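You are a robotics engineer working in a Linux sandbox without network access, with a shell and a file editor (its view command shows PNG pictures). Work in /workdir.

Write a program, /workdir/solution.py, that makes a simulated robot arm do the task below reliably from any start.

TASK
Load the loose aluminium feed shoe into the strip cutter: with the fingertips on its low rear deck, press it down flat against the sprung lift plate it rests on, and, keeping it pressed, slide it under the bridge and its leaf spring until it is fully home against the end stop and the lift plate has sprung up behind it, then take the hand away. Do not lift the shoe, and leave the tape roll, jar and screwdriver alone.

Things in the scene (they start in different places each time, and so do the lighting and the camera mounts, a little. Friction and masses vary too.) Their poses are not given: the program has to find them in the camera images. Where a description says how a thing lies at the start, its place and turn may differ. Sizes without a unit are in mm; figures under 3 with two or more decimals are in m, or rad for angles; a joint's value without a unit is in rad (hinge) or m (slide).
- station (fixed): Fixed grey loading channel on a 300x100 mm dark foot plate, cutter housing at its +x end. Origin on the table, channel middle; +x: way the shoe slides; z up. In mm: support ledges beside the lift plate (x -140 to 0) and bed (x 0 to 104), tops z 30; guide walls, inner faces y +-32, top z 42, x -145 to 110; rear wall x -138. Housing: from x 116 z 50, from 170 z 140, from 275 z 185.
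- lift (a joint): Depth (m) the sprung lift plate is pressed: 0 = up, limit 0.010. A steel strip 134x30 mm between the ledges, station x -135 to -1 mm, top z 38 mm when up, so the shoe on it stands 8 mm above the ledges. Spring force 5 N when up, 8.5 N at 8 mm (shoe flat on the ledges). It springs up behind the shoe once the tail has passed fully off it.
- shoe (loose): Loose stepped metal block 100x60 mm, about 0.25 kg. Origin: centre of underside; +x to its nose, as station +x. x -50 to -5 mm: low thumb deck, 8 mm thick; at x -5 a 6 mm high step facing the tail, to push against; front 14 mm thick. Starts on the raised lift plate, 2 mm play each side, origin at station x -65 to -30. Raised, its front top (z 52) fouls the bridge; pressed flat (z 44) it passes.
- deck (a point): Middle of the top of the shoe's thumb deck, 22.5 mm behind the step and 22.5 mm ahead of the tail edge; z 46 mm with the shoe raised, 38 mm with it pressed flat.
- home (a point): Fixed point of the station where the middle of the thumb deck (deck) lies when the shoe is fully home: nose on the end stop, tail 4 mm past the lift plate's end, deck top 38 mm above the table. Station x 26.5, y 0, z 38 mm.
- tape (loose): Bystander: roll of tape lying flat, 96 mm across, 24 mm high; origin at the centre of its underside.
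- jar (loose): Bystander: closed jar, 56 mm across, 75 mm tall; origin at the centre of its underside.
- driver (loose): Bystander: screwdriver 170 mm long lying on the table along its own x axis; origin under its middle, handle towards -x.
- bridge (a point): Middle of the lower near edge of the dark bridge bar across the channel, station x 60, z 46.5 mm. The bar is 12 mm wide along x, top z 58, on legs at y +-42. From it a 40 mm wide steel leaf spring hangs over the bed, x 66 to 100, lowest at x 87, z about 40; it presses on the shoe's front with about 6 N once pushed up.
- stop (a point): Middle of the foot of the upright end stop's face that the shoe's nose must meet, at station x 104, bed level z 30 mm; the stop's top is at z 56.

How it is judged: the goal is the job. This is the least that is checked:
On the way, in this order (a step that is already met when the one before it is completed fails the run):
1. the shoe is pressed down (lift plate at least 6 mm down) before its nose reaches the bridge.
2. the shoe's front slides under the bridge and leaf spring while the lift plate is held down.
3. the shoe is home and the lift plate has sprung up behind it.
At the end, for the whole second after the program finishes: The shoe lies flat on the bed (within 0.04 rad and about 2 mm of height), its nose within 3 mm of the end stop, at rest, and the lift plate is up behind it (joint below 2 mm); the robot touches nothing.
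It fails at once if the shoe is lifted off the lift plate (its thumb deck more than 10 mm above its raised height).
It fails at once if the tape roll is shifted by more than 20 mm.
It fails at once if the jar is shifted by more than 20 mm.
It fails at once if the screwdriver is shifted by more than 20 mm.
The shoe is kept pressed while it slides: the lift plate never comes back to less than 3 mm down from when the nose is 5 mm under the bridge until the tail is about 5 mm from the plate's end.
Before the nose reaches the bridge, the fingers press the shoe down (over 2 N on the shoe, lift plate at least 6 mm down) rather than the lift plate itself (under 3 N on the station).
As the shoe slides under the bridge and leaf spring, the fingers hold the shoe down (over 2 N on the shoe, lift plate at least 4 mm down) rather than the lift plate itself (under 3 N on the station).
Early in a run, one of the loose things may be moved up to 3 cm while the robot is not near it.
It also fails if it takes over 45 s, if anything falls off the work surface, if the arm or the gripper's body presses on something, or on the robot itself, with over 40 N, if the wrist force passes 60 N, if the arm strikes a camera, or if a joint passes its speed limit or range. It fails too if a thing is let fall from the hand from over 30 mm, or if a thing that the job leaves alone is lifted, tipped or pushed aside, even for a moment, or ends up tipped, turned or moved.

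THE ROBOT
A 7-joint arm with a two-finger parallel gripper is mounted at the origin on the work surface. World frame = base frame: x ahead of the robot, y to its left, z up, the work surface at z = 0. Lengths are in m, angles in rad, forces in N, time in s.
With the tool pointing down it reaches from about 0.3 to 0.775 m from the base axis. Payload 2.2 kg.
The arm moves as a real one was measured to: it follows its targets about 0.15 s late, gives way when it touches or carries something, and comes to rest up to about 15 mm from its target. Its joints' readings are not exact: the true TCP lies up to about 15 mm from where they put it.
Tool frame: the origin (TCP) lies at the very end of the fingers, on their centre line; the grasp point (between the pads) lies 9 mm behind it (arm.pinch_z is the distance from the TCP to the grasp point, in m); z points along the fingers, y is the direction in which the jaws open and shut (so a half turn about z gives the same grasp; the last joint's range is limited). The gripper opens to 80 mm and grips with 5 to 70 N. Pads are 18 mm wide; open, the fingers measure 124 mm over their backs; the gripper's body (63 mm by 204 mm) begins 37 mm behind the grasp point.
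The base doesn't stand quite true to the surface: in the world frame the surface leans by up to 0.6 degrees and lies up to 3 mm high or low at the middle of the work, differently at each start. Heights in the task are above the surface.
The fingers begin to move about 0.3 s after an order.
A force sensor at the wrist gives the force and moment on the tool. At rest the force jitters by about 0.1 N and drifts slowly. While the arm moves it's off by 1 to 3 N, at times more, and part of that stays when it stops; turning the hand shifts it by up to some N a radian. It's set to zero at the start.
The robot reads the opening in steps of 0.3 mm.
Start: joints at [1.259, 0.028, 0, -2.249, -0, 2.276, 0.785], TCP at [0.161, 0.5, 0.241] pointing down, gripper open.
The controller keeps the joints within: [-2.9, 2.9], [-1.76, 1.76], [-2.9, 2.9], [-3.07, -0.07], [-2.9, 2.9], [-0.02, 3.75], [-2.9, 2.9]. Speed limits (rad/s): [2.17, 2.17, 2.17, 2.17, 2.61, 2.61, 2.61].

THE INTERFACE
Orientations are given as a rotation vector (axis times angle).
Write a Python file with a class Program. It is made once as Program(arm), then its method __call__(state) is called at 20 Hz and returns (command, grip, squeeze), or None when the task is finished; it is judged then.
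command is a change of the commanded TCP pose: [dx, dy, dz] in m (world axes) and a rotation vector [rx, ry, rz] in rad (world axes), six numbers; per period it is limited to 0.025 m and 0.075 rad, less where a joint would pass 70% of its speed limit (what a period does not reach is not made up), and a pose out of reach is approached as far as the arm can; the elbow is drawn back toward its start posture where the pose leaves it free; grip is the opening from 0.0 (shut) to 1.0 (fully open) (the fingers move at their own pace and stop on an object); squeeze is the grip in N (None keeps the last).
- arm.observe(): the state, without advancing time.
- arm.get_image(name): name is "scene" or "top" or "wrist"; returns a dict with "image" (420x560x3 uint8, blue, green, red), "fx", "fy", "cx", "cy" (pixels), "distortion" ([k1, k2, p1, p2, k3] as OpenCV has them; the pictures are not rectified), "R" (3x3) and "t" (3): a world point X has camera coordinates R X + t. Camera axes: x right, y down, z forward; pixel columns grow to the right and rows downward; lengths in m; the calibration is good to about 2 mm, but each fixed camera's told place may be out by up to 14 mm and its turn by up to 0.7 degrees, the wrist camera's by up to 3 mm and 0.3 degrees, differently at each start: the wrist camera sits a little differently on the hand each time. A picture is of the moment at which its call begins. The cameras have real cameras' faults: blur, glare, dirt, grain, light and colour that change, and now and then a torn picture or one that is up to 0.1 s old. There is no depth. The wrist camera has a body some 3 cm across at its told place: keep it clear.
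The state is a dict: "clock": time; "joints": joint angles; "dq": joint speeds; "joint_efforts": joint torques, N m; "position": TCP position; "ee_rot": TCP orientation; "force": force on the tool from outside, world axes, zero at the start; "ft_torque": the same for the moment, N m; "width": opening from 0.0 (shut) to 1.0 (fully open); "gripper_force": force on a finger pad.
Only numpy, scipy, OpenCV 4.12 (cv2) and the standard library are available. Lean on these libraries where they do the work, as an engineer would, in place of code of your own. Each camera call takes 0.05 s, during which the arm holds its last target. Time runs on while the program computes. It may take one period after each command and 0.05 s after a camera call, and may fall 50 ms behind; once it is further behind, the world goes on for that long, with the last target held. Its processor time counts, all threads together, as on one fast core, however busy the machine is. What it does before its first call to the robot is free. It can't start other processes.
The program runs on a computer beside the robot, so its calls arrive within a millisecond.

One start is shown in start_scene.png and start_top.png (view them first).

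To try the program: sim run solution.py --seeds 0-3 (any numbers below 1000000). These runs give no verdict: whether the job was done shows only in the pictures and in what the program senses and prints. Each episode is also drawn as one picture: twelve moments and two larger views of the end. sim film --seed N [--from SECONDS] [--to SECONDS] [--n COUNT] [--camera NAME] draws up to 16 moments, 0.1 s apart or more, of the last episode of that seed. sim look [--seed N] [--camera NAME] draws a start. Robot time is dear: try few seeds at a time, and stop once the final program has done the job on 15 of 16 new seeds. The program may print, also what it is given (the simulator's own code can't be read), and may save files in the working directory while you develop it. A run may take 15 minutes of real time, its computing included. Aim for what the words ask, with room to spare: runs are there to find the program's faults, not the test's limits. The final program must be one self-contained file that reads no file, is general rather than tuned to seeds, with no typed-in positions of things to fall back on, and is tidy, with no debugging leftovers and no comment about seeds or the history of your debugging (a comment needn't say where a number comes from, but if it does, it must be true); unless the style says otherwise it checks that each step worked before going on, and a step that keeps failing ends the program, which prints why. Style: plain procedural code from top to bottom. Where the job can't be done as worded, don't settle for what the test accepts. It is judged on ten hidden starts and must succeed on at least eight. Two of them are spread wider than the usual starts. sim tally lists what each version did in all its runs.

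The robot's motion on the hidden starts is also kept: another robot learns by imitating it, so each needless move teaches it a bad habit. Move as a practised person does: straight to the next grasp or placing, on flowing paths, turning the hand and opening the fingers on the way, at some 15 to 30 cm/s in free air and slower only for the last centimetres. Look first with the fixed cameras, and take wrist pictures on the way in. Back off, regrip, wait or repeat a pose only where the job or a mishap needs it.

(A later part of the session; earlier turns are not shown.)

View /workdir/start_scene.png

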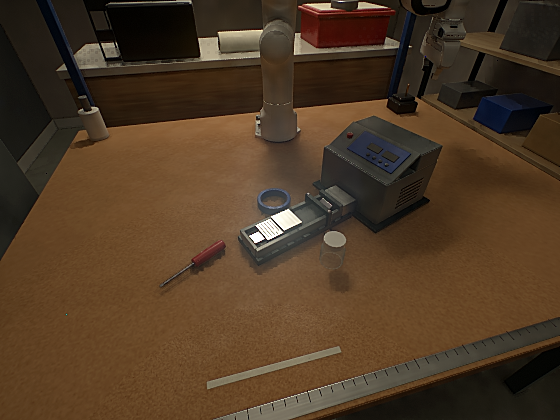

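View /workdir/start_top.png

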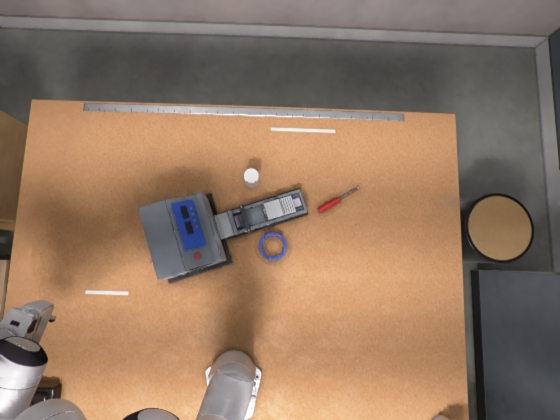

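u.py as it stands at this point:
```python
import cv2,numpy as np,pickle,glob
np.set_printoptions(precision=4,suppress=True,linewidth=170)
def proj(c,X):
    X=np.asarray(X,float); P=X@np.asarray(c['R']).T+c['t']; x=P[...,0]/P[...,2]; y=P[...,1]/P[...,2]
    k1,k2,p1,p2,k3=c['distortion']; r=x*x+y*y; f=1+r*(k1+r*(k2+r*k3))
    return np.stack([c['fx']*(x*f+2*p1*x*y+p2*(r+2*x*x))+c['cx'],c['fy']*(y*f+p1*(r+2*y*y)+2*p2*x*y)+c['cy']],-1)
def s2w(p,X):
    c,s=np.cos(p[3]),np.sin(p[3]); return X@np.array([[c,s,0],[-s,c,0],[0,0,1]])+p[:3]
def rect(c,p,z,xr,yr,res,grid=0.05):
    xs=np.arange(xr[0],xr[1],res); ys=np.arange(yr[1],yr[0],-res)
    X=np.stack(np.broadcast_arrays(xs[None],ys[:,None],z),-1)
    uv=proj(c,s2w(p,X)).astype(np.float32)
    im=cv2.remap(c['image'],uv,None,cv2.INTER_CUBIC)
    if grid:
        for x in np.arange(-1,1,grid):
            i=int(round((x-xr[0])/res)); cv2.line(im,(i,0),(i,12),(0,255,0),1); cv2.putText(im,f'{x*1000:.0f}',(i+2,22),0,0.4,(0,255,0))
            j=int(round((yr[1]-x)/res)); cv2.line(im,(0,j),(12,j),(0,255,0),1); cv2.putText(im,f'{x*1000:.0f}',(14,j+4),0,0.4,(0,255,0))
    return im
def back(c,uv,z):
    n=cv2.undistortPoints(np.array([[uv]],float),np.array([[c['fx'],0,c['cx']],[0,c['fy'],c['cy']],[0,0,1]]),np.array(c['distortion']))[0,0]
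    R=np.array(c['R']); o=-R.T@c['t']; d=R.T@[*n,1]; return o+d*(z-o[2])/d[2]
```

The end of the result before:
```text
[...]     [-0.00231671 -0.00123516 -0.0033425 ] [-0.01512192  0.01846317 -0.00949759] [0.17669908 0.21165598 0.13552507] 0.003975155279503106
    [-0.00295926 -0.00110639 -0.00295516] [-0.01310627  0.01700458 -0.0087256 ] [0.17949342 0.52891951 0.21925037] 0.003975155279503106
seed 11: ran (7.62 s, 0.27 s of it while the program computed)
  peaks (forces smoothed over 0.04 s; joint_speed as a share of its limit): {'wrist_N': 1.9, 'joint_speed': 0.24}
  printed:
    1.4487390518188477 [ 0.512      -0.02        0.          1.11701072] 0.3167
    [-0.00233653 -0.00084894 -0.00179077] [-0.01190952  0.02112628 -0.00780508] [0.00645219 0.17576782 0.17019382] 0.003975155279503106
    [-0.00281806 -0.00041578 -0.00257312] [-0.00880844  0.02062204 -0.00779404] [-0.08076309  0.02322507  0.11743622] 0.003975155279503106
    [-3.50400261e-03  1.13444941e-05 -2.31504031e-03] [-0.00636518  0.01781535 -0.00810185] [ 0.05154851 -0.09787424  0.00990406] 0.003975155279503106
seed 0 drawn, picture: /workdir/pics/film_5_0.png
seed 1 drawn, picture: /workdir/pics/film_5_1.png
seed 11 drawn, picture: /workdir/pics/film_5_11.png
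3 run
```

```bash
cd /workdir; python3 -c "
from u import *
d=[pickle.load(open(f,'rb')) for f in sorted(glob.glob('d/ap_*'))]
print([len(e['pics']) for e in d])
cv2.imwrite('m.png',np.vstack([np.hstack([e['pics'][i]['image'] for e in d]) for i in (1,4,7,9,11)]))
cv2.imwrite('m2.png',np.vstack([cv2.resize(d[k]['pics'][i]['image'],None,fx=2.4,fy=2.4,interpolation=cv2.INTER_CUBIC) for k,i in ((0,7),(1,9))]))
"
```

View /workdir/m.png

View /workdir/pics/film_5_0.png

```text
[12, 12, 12]
```

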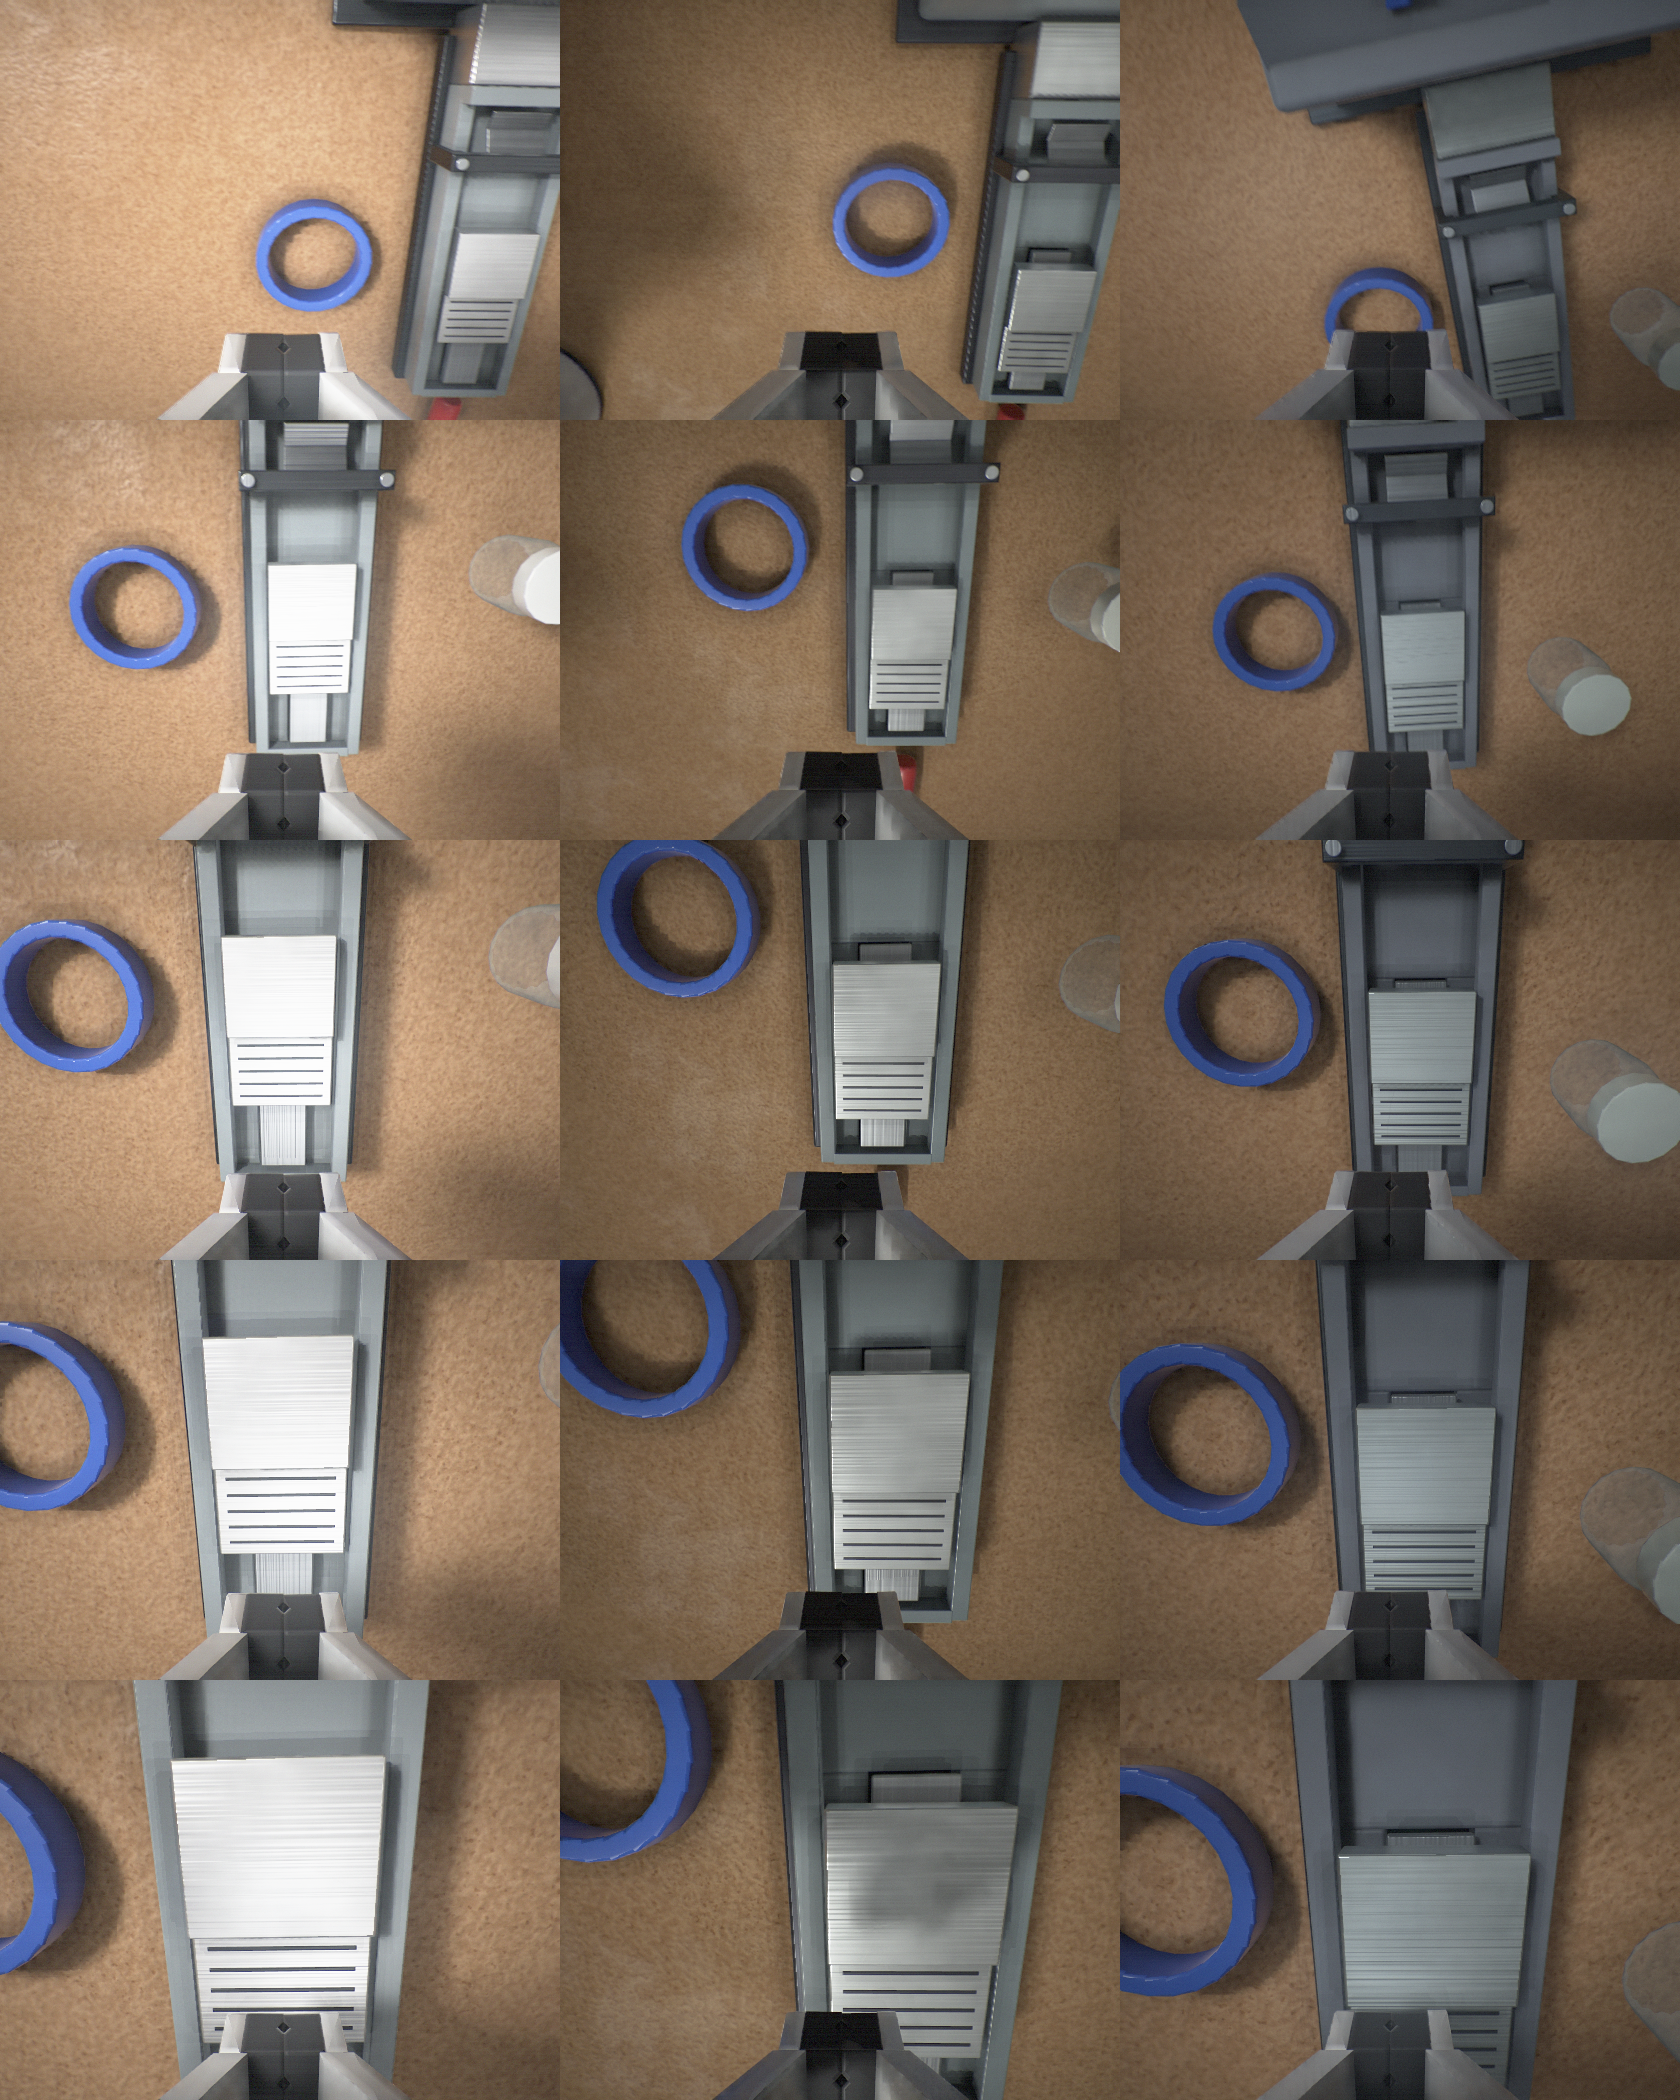

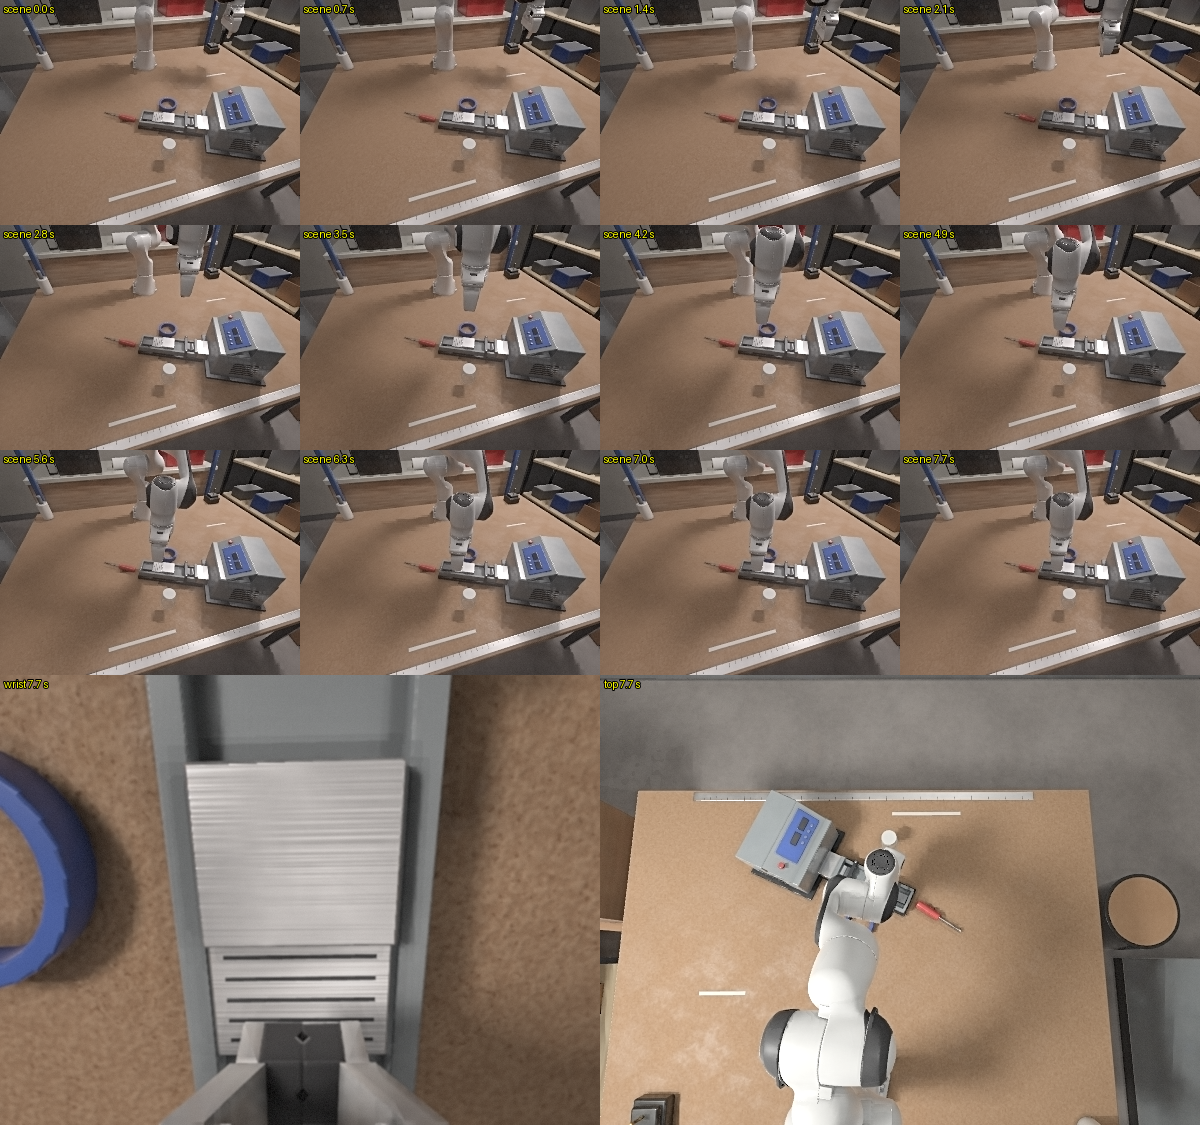

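```bash
cd /workdir; cat > meas.py <<'E'
from u import *
from scipy.optimize import least_squares
d=[pickle.load(open(f,'rb')) for f in sorted(glob.glob('d/ap_*'))]
c=d[0]['pics'][4]
# hand-picked: screws, front block corners
uv=np.array([[248,60.5],[387,60.5],[269,144.5],[356,144.5],[269.5,221],[352.5,220.5]])
def X(q): return np.array([[.066,.042,.059],[.066,-.042,.059],[q+.05,.03,.052],[q+.05,-.03,.052],[q-.005,.03,.052],[q-.005,-.03,.052]])
r=least_squares(lambda p:(proj(c,s2w(p[:4],X(p[4])))-uv).ravel(),np.r_[d[0]['pose'],-.05]);print(r.x,r.fun)
p=r.x[:4]
a=rect(c,p,.042,(-.17,.12),(-.06,.06),.0002,.01)
b=rect(c,p,.058,(-.17,.12),(-.06,.06),.0002,.01)
e=rect(d[0]['pics'][9],p,.046,(-.17,.12),(-.06,.06),.0002,.01)
cv2.imwrite('m.png',np.vstack([a,b,e]))
E
python3 meas.py
```

View /workdir/m.png

```text
[ 0.6057 -0.0338  0.011   1.1054 -0.0363] [ 0.7486 -0.6009 -1.9389  0.4391 -0.2638 -0.3752  1.7806 -0.3778 -0.4281  0.5228  0.1867  0.48  ]
```

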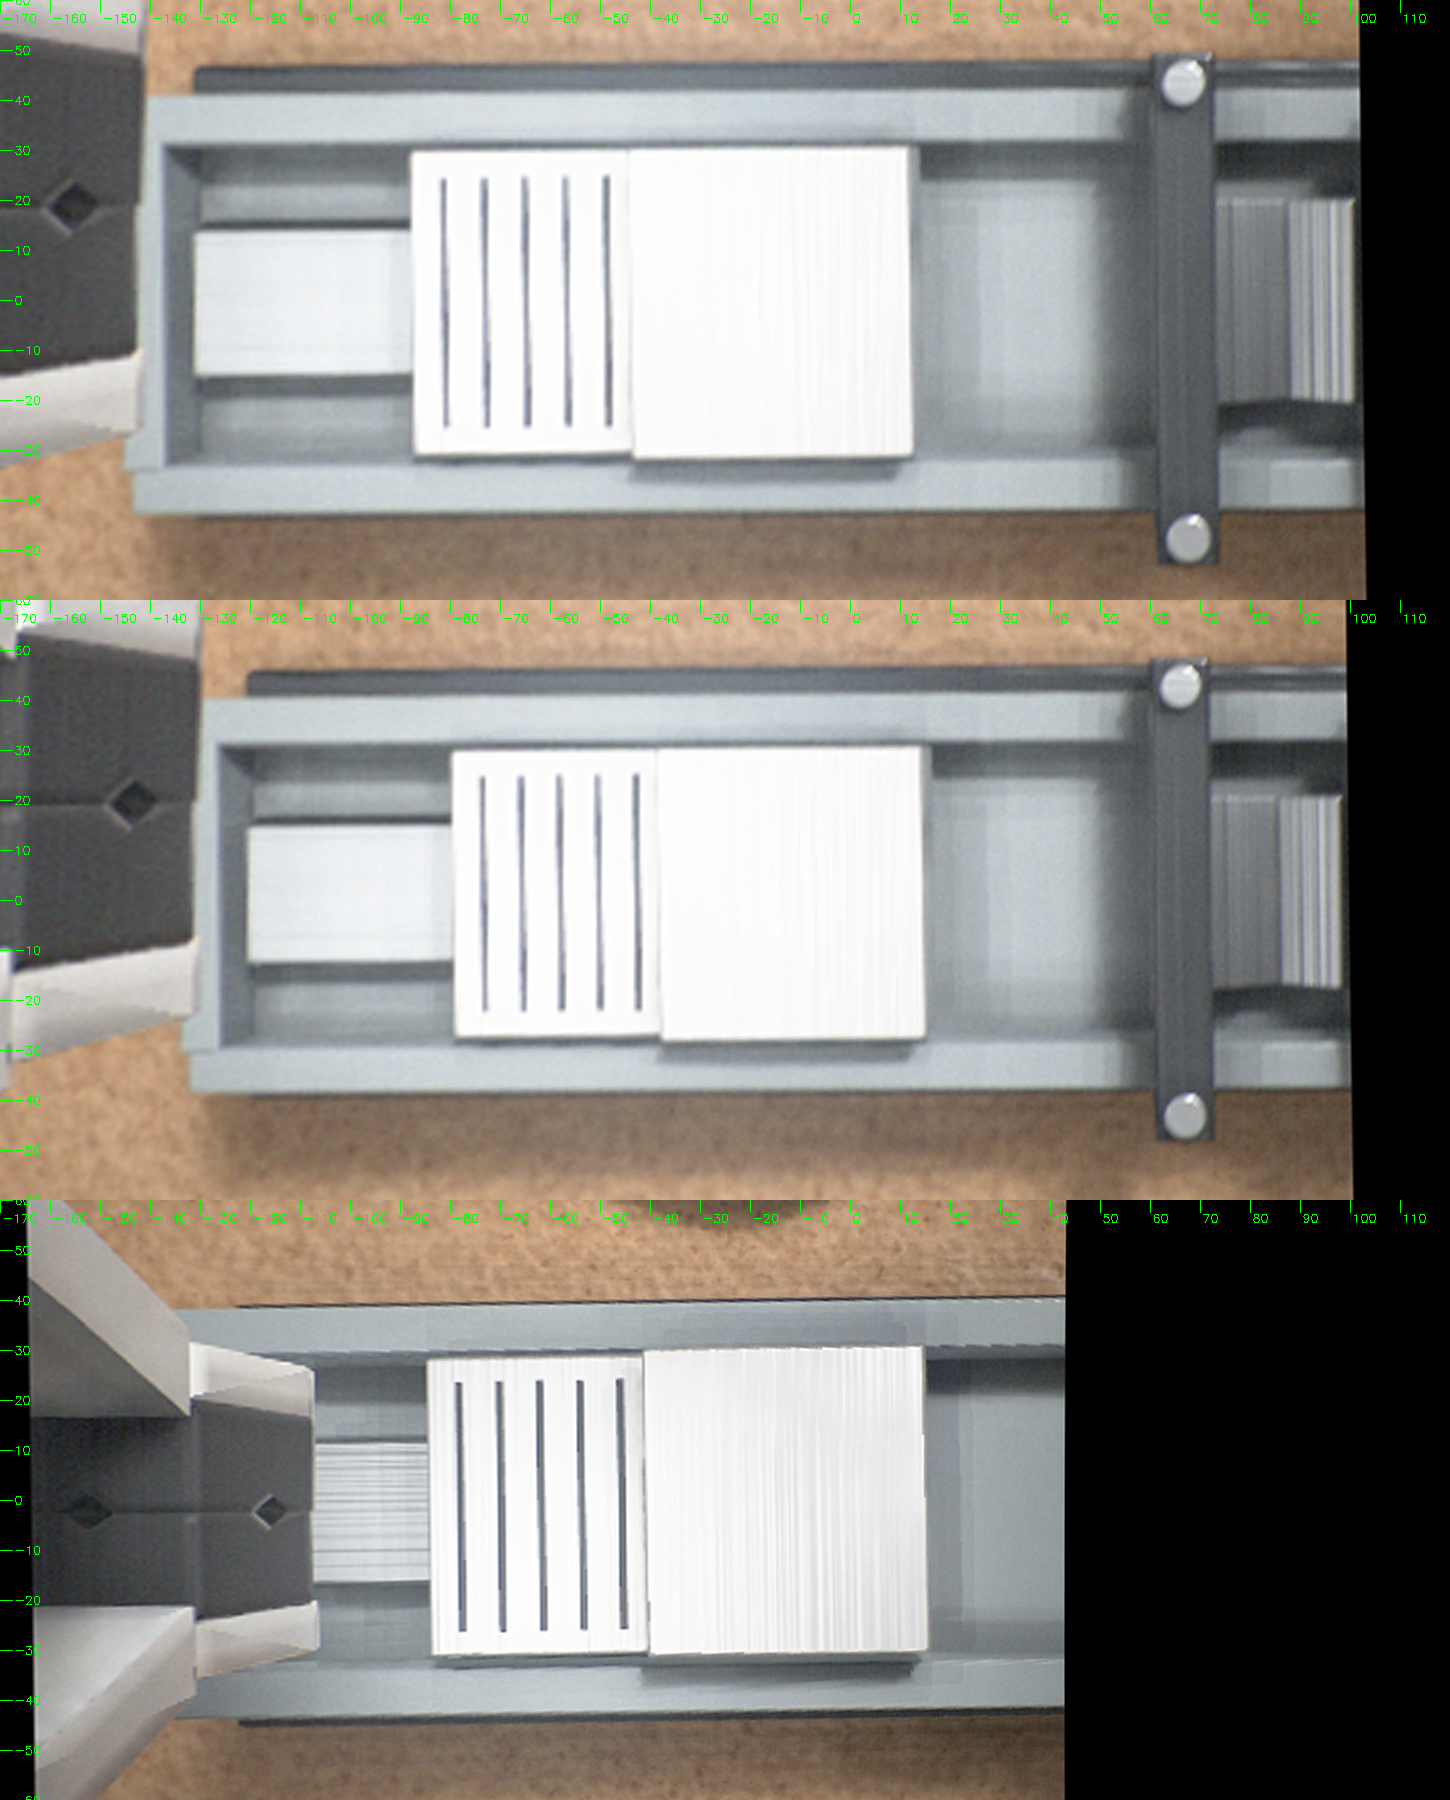

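```bash
cd /workdir; cat > head.py <<'E'
"""Load the feed shoe into the strip cutter: press it flat, slide it home, take the hand away.

Lengths are in m, angles in rad, forces in N. A station pose is [x, y, z, yaw] in the world as the
arm's joints report it; "shoe_x" is the station x of the shoe's origin.
"""
from types import SimpleNamespace

import cv2
import numpy as np
from scipy.optimize import least_squares
from scipy.spatial.transform import Rotation

cv2.setNumThreads(1)

# Station and shoe
WALL_TOP, BRIDGE_TOP = 0.042, 0.058
BRIDGE_NEAR, BRIDGE_FAR = 0.060, 0.072
DECK_RAISED, DECK_FLAT = 0.046, 0.038
GROOVES = np.arange(-0.044, -0.011, 0.008)      # dark lines across the deck, shoe x
SHOE_HOME = 0.054
SHOE_RANGE = (-0.090, 0.060)                    # where the channel has room for the shoe

E
cat > vis.py <<'E'

# ---------------------------------------------------------------- geometry

def station_axes(pose):
    return Rotation.from_euler("z", pose[3]).as_matrix()


def to_world(pose, points):
    return np.asarray(points) @ station_axes(pose).T + pose[:3]


def to_station(pose, points):
    return (np.asarray(points) - pose[:3]) @ station_axes(pose)


def take_picture(arm, name):
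    """An undistorted picture and its 3x4 projection matrix."""
    shot = arm.get_image(name)
    lens = np.array([[shot["fx"], 0, shot["cx"]], [0, shot["fy"], shot["cy"]], [0, 0, 1]])
    image = cv2.undistort(shot["image"], lens, np.asarray(shot["distortion"]))
    return image.astype(np.float32), lens @ np.column_stack([shot["R"], shot["t"]])


def project(camera, points):
    pixels = points @ camera[:, :3].T + camera[:, 3]
    return pixels[..., :2] / pixels[..., 2:]


def plan_view(image, camera, pose, corner, size, cell):
    """The picture laid on a level plane of the frame `pose`: columns along x, rows along y."""
    axes = station_axes(pose)
    plane = np.column_stack([axes[:, 0] * cell, axes[:, 1] * cell, to_world(pose, corner)])
    warp = camera @ np.vstack([plane, [0, 0, 1]])
    return cv2.warpPerspective(image, warp, size, flags=cv2.INTER_LINEAR | cv2.WARP_INVERSE_MAP,
                               borderMode=cv2.BORDER_REPLICATE)


def box(x, y, x0, x1, y0, y1, cell):
    """Share of each cell centred at (x, y) that the rectangle covers."""
    along = np.clip(np.minimum(x - x0, x1 - x) / cell + 0.5, 0, 1)
    across = np.clip(np.minimum(y - y0, y1 - y) / cell + 0.5, 0, 1)
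    return (along * across).astype(np.float32)


# ---------------------------------------------------------------- fixed cameras

def match_station(image, camera):
    """Best (score, pose) for the grey channel, grey housing and blue panel on the warm table."""
    cell, corner, size = 0.010, (0.0, -0.7), (100, 150)
    blue, _, red = cv2.split(cv2.GaussianBlur(image, (0, 0), 1.2))
    warmth = (red - blue) / (red + blue + 20)
    low, high = (plan_view(warmth, camera, np.zeros(4), (*corner, z), size, cell) for z in (0.035, 0.165))
    table = max(np.median(low[20:-20, 15:-20]), 0.02)
    grey_low, grey_high = (np.clip((1 - view / table) / 0.8, 0, 1) for view in (low, high))
    blue_high = np.clip(-high / table, 0, 1)

    grid = np.arange(-18, 19) * cell
    best = (-np.inf, None)
    for yaw in np.radians(np.arange(0, 360, 5)):
        cos, sin = np.cos(yaw), np.sin(yaw)
        x, y = grid * cos + grid[:, None] * sin, grid[:, None] * cos - grid * sin
        channel = box(x, y, -0.15, 0.15, -0.05, 0.05, cell)
        border = box(x, y, -0.175, 0.12, -0.075, 0.075, cell) * (1 - channel)
        roof = box(x, y, -0.09, 0.09, -0.11, 0.11, cell)            # about station x 0.265
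        panel = box(x, y, -0.07, 0.0, -0.095, 0.055, cell)
        housing = cv2.filter2D(grey_high, -1, roof / roof.sum()) + cv2.filter2D(blue_high, -1, panel / panel.sum())
        shift = np.array([[1, 0, -0.265 * cos / cell], [0, 1, -0.265 * sin / cell]])
        score = cv2.filter2D(grey_low, -1, channel / channel.sum() - border / border.sum())
        score += 0.5 * cv2.warpAffine(housing, shift, size)
        _, peak, _, at = cv2.minMaxLoc(score)
        if peak > best[0]:
            best = (peak, np.array([*(np.array(at) * cell + corner), 0.0, yaw]))
    return best


# ---------------------------------------------------------------- wrist camera

def match_channel(image, camera, pose, deck_z):
    """Search near `pose` for the bridge and the deck's grooves. Returns (pose, shoe_x) or None."""
    cell, reach = 0.0015, 0.054
    grey = np.log(cv2.GaussianBlur(image.mean(axis=2), (0, 0), 0.8) + 10)

    x, y = np.meshgrid(np.arange(0.054, 0.0785, cell), np.arange(-0.048, 0.0485, cell))
    screws = np.hypot(x - 0.066, abs(y) - 0.0425) < 0.004
    bridge = 1.3 * screws.astype(np.float32) - box(x, y, BRIDGE_NEAR, BRIDGE_FAR, -0.048, 0.048, cell)
    bridge_corner = np.array([x[0, 0] - reach, y[0, 0] - reach, BRIDGE_TOP])
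    x, y = np.meshgrid(np.arange(-0.048, 0.003, cell), np.arange(-0.0285, 0.029, cell))
    deck = sum(box(x, y, g - 0.001, g + 0.001, -0.025, 0.025, cell) for g in GROOVES)
    deck_corner = np.array([x[0, 0] + SHOE_RANGE[0] - reach, y[0, 0] - reach, deck_z])
    span, travel = round(2 * reach / cell), round(np.ptp(SHOE_RANGE) / cell)

    best = (0.0, None)
    for turn in np.radians([-6, -4, -2, 0, 2, 4, 6]):
        for rise in (-0.018, -0.006, 0.006, 0.018):
            trial = pose + [0, 0, rise, turn]
            view = plan_view(grey, camera, trial, bridge_corner,
                             (bridge.shape[1] + span, bridge.shape[0] + span), cell)
            bridge_score = cv2.matchTemplate(view, bridge, cv2.TM_CCOEFF_NORMED)
            view = plan_view(grey, camera, trial, deck_corner,
                             (deck.shape[1] + span + travel, deck.shape[0] + span), cell)
            lines = np.minimum(cv2.morphologyEx(view, cv2.MORPH_BLACKHAT, np.ones((1, 3))), 0.4)
            deck_score = cv2.matchTemplate(lines, deck, cv2.TM_CCOEFF_NORMED)
            deck_score = cv2.dilate(deck_score, np.ones((3, 1)))    # the shoe's side play
            deck_behind = cv2.dilate(deck_score, np.ones((1, travel + 1)), anchor=(0, 0))[:, :span + 1]
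            _, peak, _, (col, row) = cv2.minMaxLoc(np.maximum(bridge_score, 0) * deck_behind)
            if peak > best[0]:
                origin = to_world(trial, [col * cell - reach, row * cell - reach, 0])
                shoe_x = SHOE_RANGE[0] + cell * np.argmax(deck_score[row, col:col + travel + 1])
                best = (peak, (np.append(origin, trial[3]), shoe_x))
                DBG['lock'] = (peak, bridge_score[row, col], deck_behind[row, col])
    return best[1] if best[0] > 0.2 else None


def channel_marks(shoe_x, deck_z):
    """Short pieces of the edges and grooves seen from above: centres, normals and kinds."""
    marks = []
    for x in np.arange(-0.130, 0.051, 0.012):
        for side in (-1, 1):
            marks.append((x, side * 0.042, WALL_TOP, 0, side, "wall"))
            if abs(x - shoe_x) > 0.060:
                marks.append((x, side * 0.032, WALL_TOP, 0, side, "wall"))
    for y in np.arange(-0.030, 0.031, 0.012):
        marks.append((BRIDGE_NEAR, y, BRIDGE_TOP, -1, 0, "bridge"))
        marks.append((BRIDGE_FAR, y, BRIDGE_TOP, 1, 0, "bridge"))
    for y in np.arange(-0.018, 0.019, 0.012):
        marks += [(shoe_x + x, y, deck_z, 1, 0, "groove") for x in GROOVES]
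    centres = np.array([mark[:3] for mark in marks])
    normals = np.array([(*mark[3:5], 0.0) for mark in marks])
    return centres, normals, np.array([mark[5] for mark in marks])


def fit_channel(image, camera, pose, shoe_x, deck_z):
    """Refine a close (pose, shoe_x) on the picture's edges. Returns the same, or None on a poor fit."""
    colour = np.log(cv2.GaussianBlur(image, (0, 0), 0.7) + 10)
    start = estimate = np.append(pose, shoe_x)
    for window in (0.0038, 0.0025):
        centres, normals, kinds = channel_marks(estimate[4], deck_z)
        tangents = np.cross([0, 0, 1], normals)
        offsets = np.arange(-window - 0.0016, window + 0.0017, 0.0004)
        patches = (centres[:, None, None] + tangents[:, None, None] * np.linspace(-0.005, 0.005, 9)[:, None, None]
                   + normals[:, None, None] * offsets[:, None])
        pixels = project(camera, to_world(estimate, patches)).astype(np.float32)
        seen = ((pixels > 4) & (pixels < (image.shape[1] - 4, FINGER_ROW))).all(axis=(1, 2, 3))
        strips = cv2.remap(colour, pixels.reshape(-1, len(offsets), 2), None, cv2.INTER_LINEAR)
        profiles = strips.reshape(*pixels.shape[:3], 3).mean(axis=1)

        grey = profiles.mean(axis=2)
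        dark_line = np.minimum(grey[:, :-8], grey[:, 8:]) - grey[:, 4:-4]
        edge = np.linalg.norm(profiles[:, 5:-3] - profiles[:, 3:-5], axis=2)
        response = np.where((kinds == "groove")[:, None], dark_line, edge)
        peak = response.argmax(axis=1)
        found = seen & (response.max(axis=1) > 0.04) & (peak > 0) & (peak < response.shape[1] - 1)
        if found.sum() < 15:
            return None
        points = to_world(estimate, centres + normals * offsets[4:-4][peak, None])[found]
        eye = -np.linalg.solve(camera[:, :3], camera[:, 3])
        on_shoe, measured_at = (kinds == "groove")[found], estimate[4]

        def misfit(trial):
            """Distance in mm from each mark to the ray it was seen along, then weak ties to the start."""
            origin, rays = to_station(trial, eye), (points - eye) @ station_axes(trial)
            hits = origin + rays * ((centres[found, 2] - origin[2]) / rays[:, 2])[:, None]
            hits[on_shoe, 0] -= trial[4] - measured_at
            gaps = np.sum((hits - centres[found]) * normals[found], axis=1)
            return 1000 * np.concatenate([gaps, (trial - start) * [0.02, 0.02, 0.02, 0.002, 0.1]])

        fit = least_squares(misfit, estimate, loss="soft_l1", f_scale=0.4, x_scale=[1, 1, 3, 10, 1], max_nfev=12)
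        estimate = fit.x
    agreeing = kinds[found][abs(fit.fun[:-5]) < 0.8]
    DBG['fit'] = {k: (int((agreeing == k).sum()), int((kinds[seen] == k).sum())) for k in ('wall', 'bridge', 'groove')}
    for kind in ("wall", "groove"):
        if np.sum(agreeing == kind) < max(8, 0.55 * np.sum(kinds[seen] == kind)):
            return None
    return estimate[:4], estimate[4]

E
cat > t1.py <<'E'
exec(open('head.py').read()); DBG={}; FINGER_ROW=325; exec(open('vis.py').read())
import pickle,glob,time
np.set_printoptions(precision=4,suppress=True,linewidth=170)
class A:
    def __init__(s,c): s.c=c
    def get_image(s,n): return s.c
for f in sorted(glob.glob('d/ap_*')):
    e=pickle.load(open(f,'rb')); last=None; print(f,e['pose'])
    for i,c in enumerate(e['pics']):
        t=time.process_time(); im,cam=take_picture(A(c),''); t1=time.process_time()
        DBG.clear(); r=match_channel(im,cam,e['pose'],.046); t2=time.process_time()
        lk=r
        if r is None or i>6: r=last
        g=fit_channel(im,cam,*r,.046) if r else None; t3=time.process_time()
        if g: last=g
        print(i,to_station(e['pose'],c['st']['position']),np.round(DBG.get('lock',0),2),lk and np.r_[lk],g and np.r_[g],g and to_world(g[0],[g[1]-.0275,0,.046]),DBG.get('fit'),np.round([t1-t,t2-t1,t3-t2],3))
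for f in sorted(glob.glob('d/st_*')):
    e=pickle.load(open(f,'rb'))
    for n in('top','scene'):
        t=time.process_time();print(match_station(*take_picture(A(e[n]),'')),time.process_time()-t)
E
python3 t1.py
```

```text
d/ap_1799217509358596010.pkl [ 0.616 -0.02   0.     1.117]
0 [0.0595 0.2266 0.2442] [0.68 0.77 0.88] [ 0.6367 -0.0473  0.006   1.1519 -0.039 ] None None None [0.006 0.048 0.01 ]
1 [0.031  0.1674 0.2435] [0.59 0.63 0.93] [ 0.6212 -0.0059  0.006   1.117  -0.0705] [ 0.6186 -0.005   0.0115  1.1064 -0.0665] [ 0.5765 -0.0891  0.0575] {'wall': (26, 27), 'bridge': (4, 8), 'groove': (12, 12)} [0.003 0.033 0.014]
2 [0.0072 0.1137 0.2425] [0.53 0.58 0.92] [ 0.6047 -0.0329  0.018   1.117  -0.0315] [ 0.605  -0.0333  0.0116  1.1083 -0.0349] [ 0.5772 -0.0891  0.0576] {'wall': (29, 30), 'bridge': (10, 12), 'groove': (20, 20)} [0.003 0.034 0.013]
3 [-0.0136  0.0666  0.2416] [0.37 0.42 0.87] [ 0.6219 -0.0045  0.006   1.117  -0.0705] [ 0.6181 -0.0042  0.0158  1.1088 -0.0648] [ 0.577  -0.0868  0.0618] {'wall': (36, 44), 'bridge': (5, 12), 'groove': (20, 20)} [0.003 0.036 0.015]
4 [-0.0305  0.0311  0.241 ] [0.34 0.38 0.89] [ 0.6259  0.0002  0.006   1.117  -0.0765] [ 0.624   0.0033  0.0111  1.1101 -0.0764] [ 0.5778 -0.0898  0.0571] {'wall': (37, 44), 'bridge': (0, 0), 'groove': (20, 20)} [0.003 0.032 0.014]
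5 [-0.04    0.0084  0.24  ] [0.39 0.45 0.88] [ 0.5981 -0.0396  0.006   1.117  -0.0285] [ 0.5992 -0.0417 -0.009   1.113  -0.0333] [ 0.5723 -0.0963  0.037 ] {'wall': (27, 44), 'bridge': (6, 12), 'groove': (11, 20)} [0.002 0.032 0.015]
6 [-0.0441  0.0002  0.2349] [0.44 0.47 0.92] [ 0.5988 -0.0416  0.018   1.117  -0.0225] [ 0.601  -0.0433  0.0114  1.1168 -0.0247] [ 0.5781 -0.0902  0.0574] {'wall': (40, 40), 'bridge': (5, 12), 'groove': (20, 20)} [0.003 0.036 0.016]
7 [-0.0613  0.0009  0.1868] [0.27 0.35 0.78] [ 0.5994 -0.0369  0.006   1.117  -0.0315] [ 0.6012 -0.0441  0.0115  1.1177 -0.0233] [ 0.579  -0.0898  0.0575] {'wall': (35, 36), 'bridge': (4, 6), 'groove': (20, 20)} [0.002 0.046 0.019]
8 [-0.0614  0.0013  0.1842] [0.27 0.35 0.79] [ 0.5994 -0.0369  0.006   1.117  -0.0315] [ 0.6012 -0.044   0.0107  1.1182 -0.0238] [ 0.5788 -0.0901  0.0567] {'wall': (36, 36), 'bridge': (4, 6), 'groove': (20, 20)} [0.003 0.053 0.017]
9 [-0.071   0.0016  0.1366] [0.05 0.11 0.43] None [ 0.6019 -0.0435  0.0102  1.1207 -0.0237] [ 0.5796 -0.0896  0.0562] {'wall': (24, 24), 'bridge': (0, 0), 'groove': (20, 20)} [0.004 0.056 0.016]
10 [-0.0702  0.002   0.1346] [0.05 0.11 0.44] None [ 0.6017 -0.0435  0.0101  1.1215 -0.0237] [ 0.5795 -0.0896  0.0561] {'wall': (24, 24), 'bridge': (0, 0), 'groove': (20, 20)} [0.003 0.034 0.014]
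11 [-0.0706  0.0026  0.0869] [0.04 0.11 0.39] None [ 0.6023 -0.043   0.0101  1.1212 -0.0237] [ 0.58   -0.0891  0.0561] {'wall': (18, 18), 'bridge': (0, 0), 'groove': (12, 12)} [0.002 0.033 0.013]
d/ap_1799217509545707459.pkl [ 0.512 -0.02   0.     1.117]
0 [0.0806 0.1905 0.2388] [0.5  0.59 0.85] [ 0.5269 -0.0339  0.006   1.117  -0.06  ] None None None [0.003 0.033 0.005]
1 [0.0457 0.1442 0.243 ] [0.21 0.27 0.77] [ 0.5256 -0.0366  0.006   1.117  -0.0495] None None {'wall': (21, 21), 'bridge': (2, 8), 'groove': (0, 0)} [0.002 0.03  0.012]
2 [0.0155 0.0992 0.2431] [0.31 0.38 0.82] [ 0.5263 -0.0386  0.006   1.117  -0.048 ] [ 0.5263 -0.0382  0.0047  1.1175 -0.0492] [ 0.4927 -0.1072  0.0507] {'wall': (33, 33), 'bridge': (9, 12), 'groove': (12, 16)} [0.003 0.031 0.013]
3 [-0.009   0.0609  0.2427] [0.32 0.36 0.89] [ 0.5349 -0.0312 -0.006   1.117  -0.0735] [ 0.5321 -0.0293  0.0028  1.1209 -0.069 ] [ 0.4901 -0.1162  0.0488] {'wall': (29, 44), 'bridge': (8, 12), 'groove': (20, 20)} [0.002 0.033 0.014]
4 [-0.0273  0.031   0.2422] [0.3  0.34 0.9 ] [ 0.5352 -0.0306  0.006   1.0821 -0.0675] [ 0.5325 -0.0282  0.0053  1.1167 -0.0687] [ 0.4903 -0.1147  0.0513] {'wall': (31, 44), 'bridge': (5, 12), 'groove': (20, 20)} [0.002 0.043 0.027]
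5 [-0.0396  0.0106  0.2411] [0.27 0.32 0.83] [ 0.5269 -0.0373  0.006   1.117  -0.0585] [ 0.5277 -0.039   0.0023  1.1235 -0.0584] [ 0.4905 -0.1164  0.0483] {'wall': (44, 44), 'bridge': (10, 12), 'groove': (20, 20)} [0.003 0.056 0.023]
6 [-0.0446  0.0036  0.2365] [0.27 0.31 0.87] [ 0.5263 -0.0386  0.006   1.117  -0.057 ] [ 0.5274 -0.0393  0.002   1.1282 -0.0582] [ 0.4907 -0.1167  0.048 ] {'wall': (44, 44), 'bridge': (6, 6), 'groove': (20, 20)} [0.005 0.061 0.021]
7 [-0.0618  0.0017  0.1882] [0.05 0.07 0.84] None [ 0.5277 -0.0384  0.0021  1.1289 -0.0582] [ 0.491  -0.1159  0.0481] {'wall': (38, 40), 'bridge': (0, 0), 'groove': (20, 20)} [0.004 0.063 0.024]
8 [-0.0626  0.0019  0.1861] [0.05 0.07 0.84] None [ 0.5275 -0.0383  0.0021  1.1293 -0.0582] [ 0.4909 -0.1158  0.0481] {'wall': (35, 40), 'bridge': (0, 0), 'groove': (20, 20)} [0.004 0.062 0.022]
9 [-0.0716  0.0024  0.1374] [0.08 0.15 0.54] None None None {'wall': (16, 30), 'bridge': (0, 0), 'groove': (20, 20)} [0.004 0.067 0.02 ]
10 [-0.0713  0.0023  0.1358] [0.09 0.16 0.54] None [ 0.5279 -0.0366  0.0039  1.1156 -0.0581] [ 0.4903 -0.1135  0.0499] {'wall': (19, 30), 'bridge': (0, 0), 'groove': (20, 20)} [0.005 0.063 0.022]
11 [-0.0715  0.0032  0.0877] [0.07 0.15 0.48] None [ 0.5275 -0.034   0.0057  1.1282 -0.0581] [ 0.4909 -0.1113  0.0517] {'wall': (18, 20), 'bridge': (0, 0), 'groove': (8, 8)} [0.002 0.063 0.026]
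d/ap_1799217510522695250.pkl [0.536  0.172  0.     1.9548]
0 [0.1266 0.0846 0.2414] [0.41 0.55 0.74] [ 0.5432  0.1782 -0.006   1.9548 -0.087 ] None None {'wall': (18, 28), 'bridge': (6, 12), 'groove': (0, 0)} [0.002 0.057 0.021]
1 [0.0809 0.0641 0.2422] [0.48 0.61 0.79] [ 0.538   0.1839  0.018   1.9199 -0.0795] None None {'wall': (12, 29), 'bridge': (6, 12), 'groove': (0, 0)} [0.003 0.051 0.024]
2 [0.041  0.0444 0.2412] [0.47 0.56 0.84] [ 0.5407  0.1804  0.006   1.9548 -0.0855] None None {'wall': (36, 39), 'bridge': (6, 12), 'groove': (0, 0)} [0.004 0.057 0.018]
3 [0.007  0.0272 0.2408] [0.43 0.52 0.82] [ 0.5421  0.1809  0.018   1.9548 -0.078 ] None None {'wall': (18, 37), 'bridge': (5, 12), 'groove': (8, 12)} [0.002 0.054 0.026]
4 [-0.0198  0.0134  0.2401] [0.47 0.55 0.86] [ 0.5564  0.1414  0.018   1.9548 -0.0375] [ 0.5543  0.1392  0.0074  1.9517 -0.0419] [0.5801 0.0748 0.0534] {'wall': (32, 32), 'bridge': (8, 12), 'groove': (20, 20)} [0.003 0.059 0.025]
5 [-0.0366  0.0045  0.2395] [0.45 0.56 0.81] [ 0.557   0.14    0.006   1.9548 -0.0345] [ 0.5544  0.1391  0.0072  1.9551 -0.0342] [0.5775 0.0819 0.0532] {'wall': (38, 40), 'bridge': (10, 12), 'groove': (16, 20)} [0.004 0.061 0.022]
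6 [-0.0431  0.002   0.2352] [0.49 0.59 0.83] [ 0.5556  0.1395  0.018   1.9548 -0.0375] [ 0.5545  0.1384  0.0075  1.958  -0.0417] [0.5806 0.0743 0.0535] {'wall': (36, 40), 'bridge': (9, 12), 'groove': (20, 20)} [0.003 0.062 0.025]
7 [-0.0603  0.0031  0.1869] [0.5  0.63 0.79] [ 0.5542  0.1389  0.018   1.9548 -0.036 ] [ 0.5541  0.1364  0.0158  1.9568 -0.0351] [0.5777 0.0784 0.0618] {'wall': (28, 32), 'bridge': (6, 12), 'groove': (20, 20)} [0.004 0.062 0.023]
8 [-0.0608  0.0028  0.1852] [0.53 0.62 0.85] [ 0.5542  0.1389  0.006   1.9548 -0.042 ] [ 0.554   0.1364  0.0153  1.9576 -0.0354] [0.5777 0.0782 0.0613] {'wall': (27, 32), 'bridge': (3, 12), 'groove': (20, 20)} [0.004 0.063 0.022]
9 [-0.0703  0.0026  0.1367] [0.26 0.33 0.78] [ 0.5595  0.1378  0.018   1.9548 -0.0315] [ 0.5555  0.1361  0.0107  1.9532 -0.0359] [0.5792 0.0773 0.0567] {'wall': (25, 28), 'bridge': (4, 6), 'groove': (16, 16)} [0.003 0.062 0.02 ]
10 [-0.0696  0.0025  0.135 ] [0.26 0.34 0.77] [ 0.5576  0.1386  0.018   1.9548 -0.033 ] [ 0.5556  0.1356  0.0107  1.957  -0.0354] [0.5792 0.0773 0.0567] {'wall': (25, 28), 'bridge': (2, 6), 'groove': (12, 12)} [0.004 0.059 0.024]
11 [-0.0699  0.0032  0.087 ] [0.12 0.27 0.43] None None None {'wall': (21, 22), 'bridge': (0, 0), 'groove': (0, 0)} [0.004 0.066 0.025]
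(1.4998068809509277, array([ 0.61  , -0.03  ,  0.    ,  1.1345])) 0.32658792199999986
(1.288017749786377, array([ 0.58  , -0.01  ,  0.    ,  1.1345])) 0.3212170160000003
(1.7352218627929688, array([0.54  , 0.17  , 0.    , 2.0071])) 0.3182277949999994
(1.4118788242340088, array([0.58  , 0.12  , 0.    , 2.0071])) 0.22424177200000006
```

```bash
cd /workdir; cat > t2.py <<'E'
from u import *
d=[pickle.load(open(f,'rb')) for f in sorted(glob.glob('d/ap_*'))]
P=[[0.605,-0.0333,0.0116,1.11],[0.5274,-0.0393,0.002,1.125],[0.5545,0.1384,0.0075,1.957]]
cv2.imwrite('m.png',np.vstack([np.hstack([cv2.convertScaleAbs(rect(e['pics'][i],np.array(p),z,(-.16,.13),(-.06,.06),.00033,.02),alpha=g) for i,z in((3,.058),(6,.046))]) for e,p,g in zip(d,P,(1,1.3,1.5))]))
E
python3 t2.py
```

View /workdir/m.png

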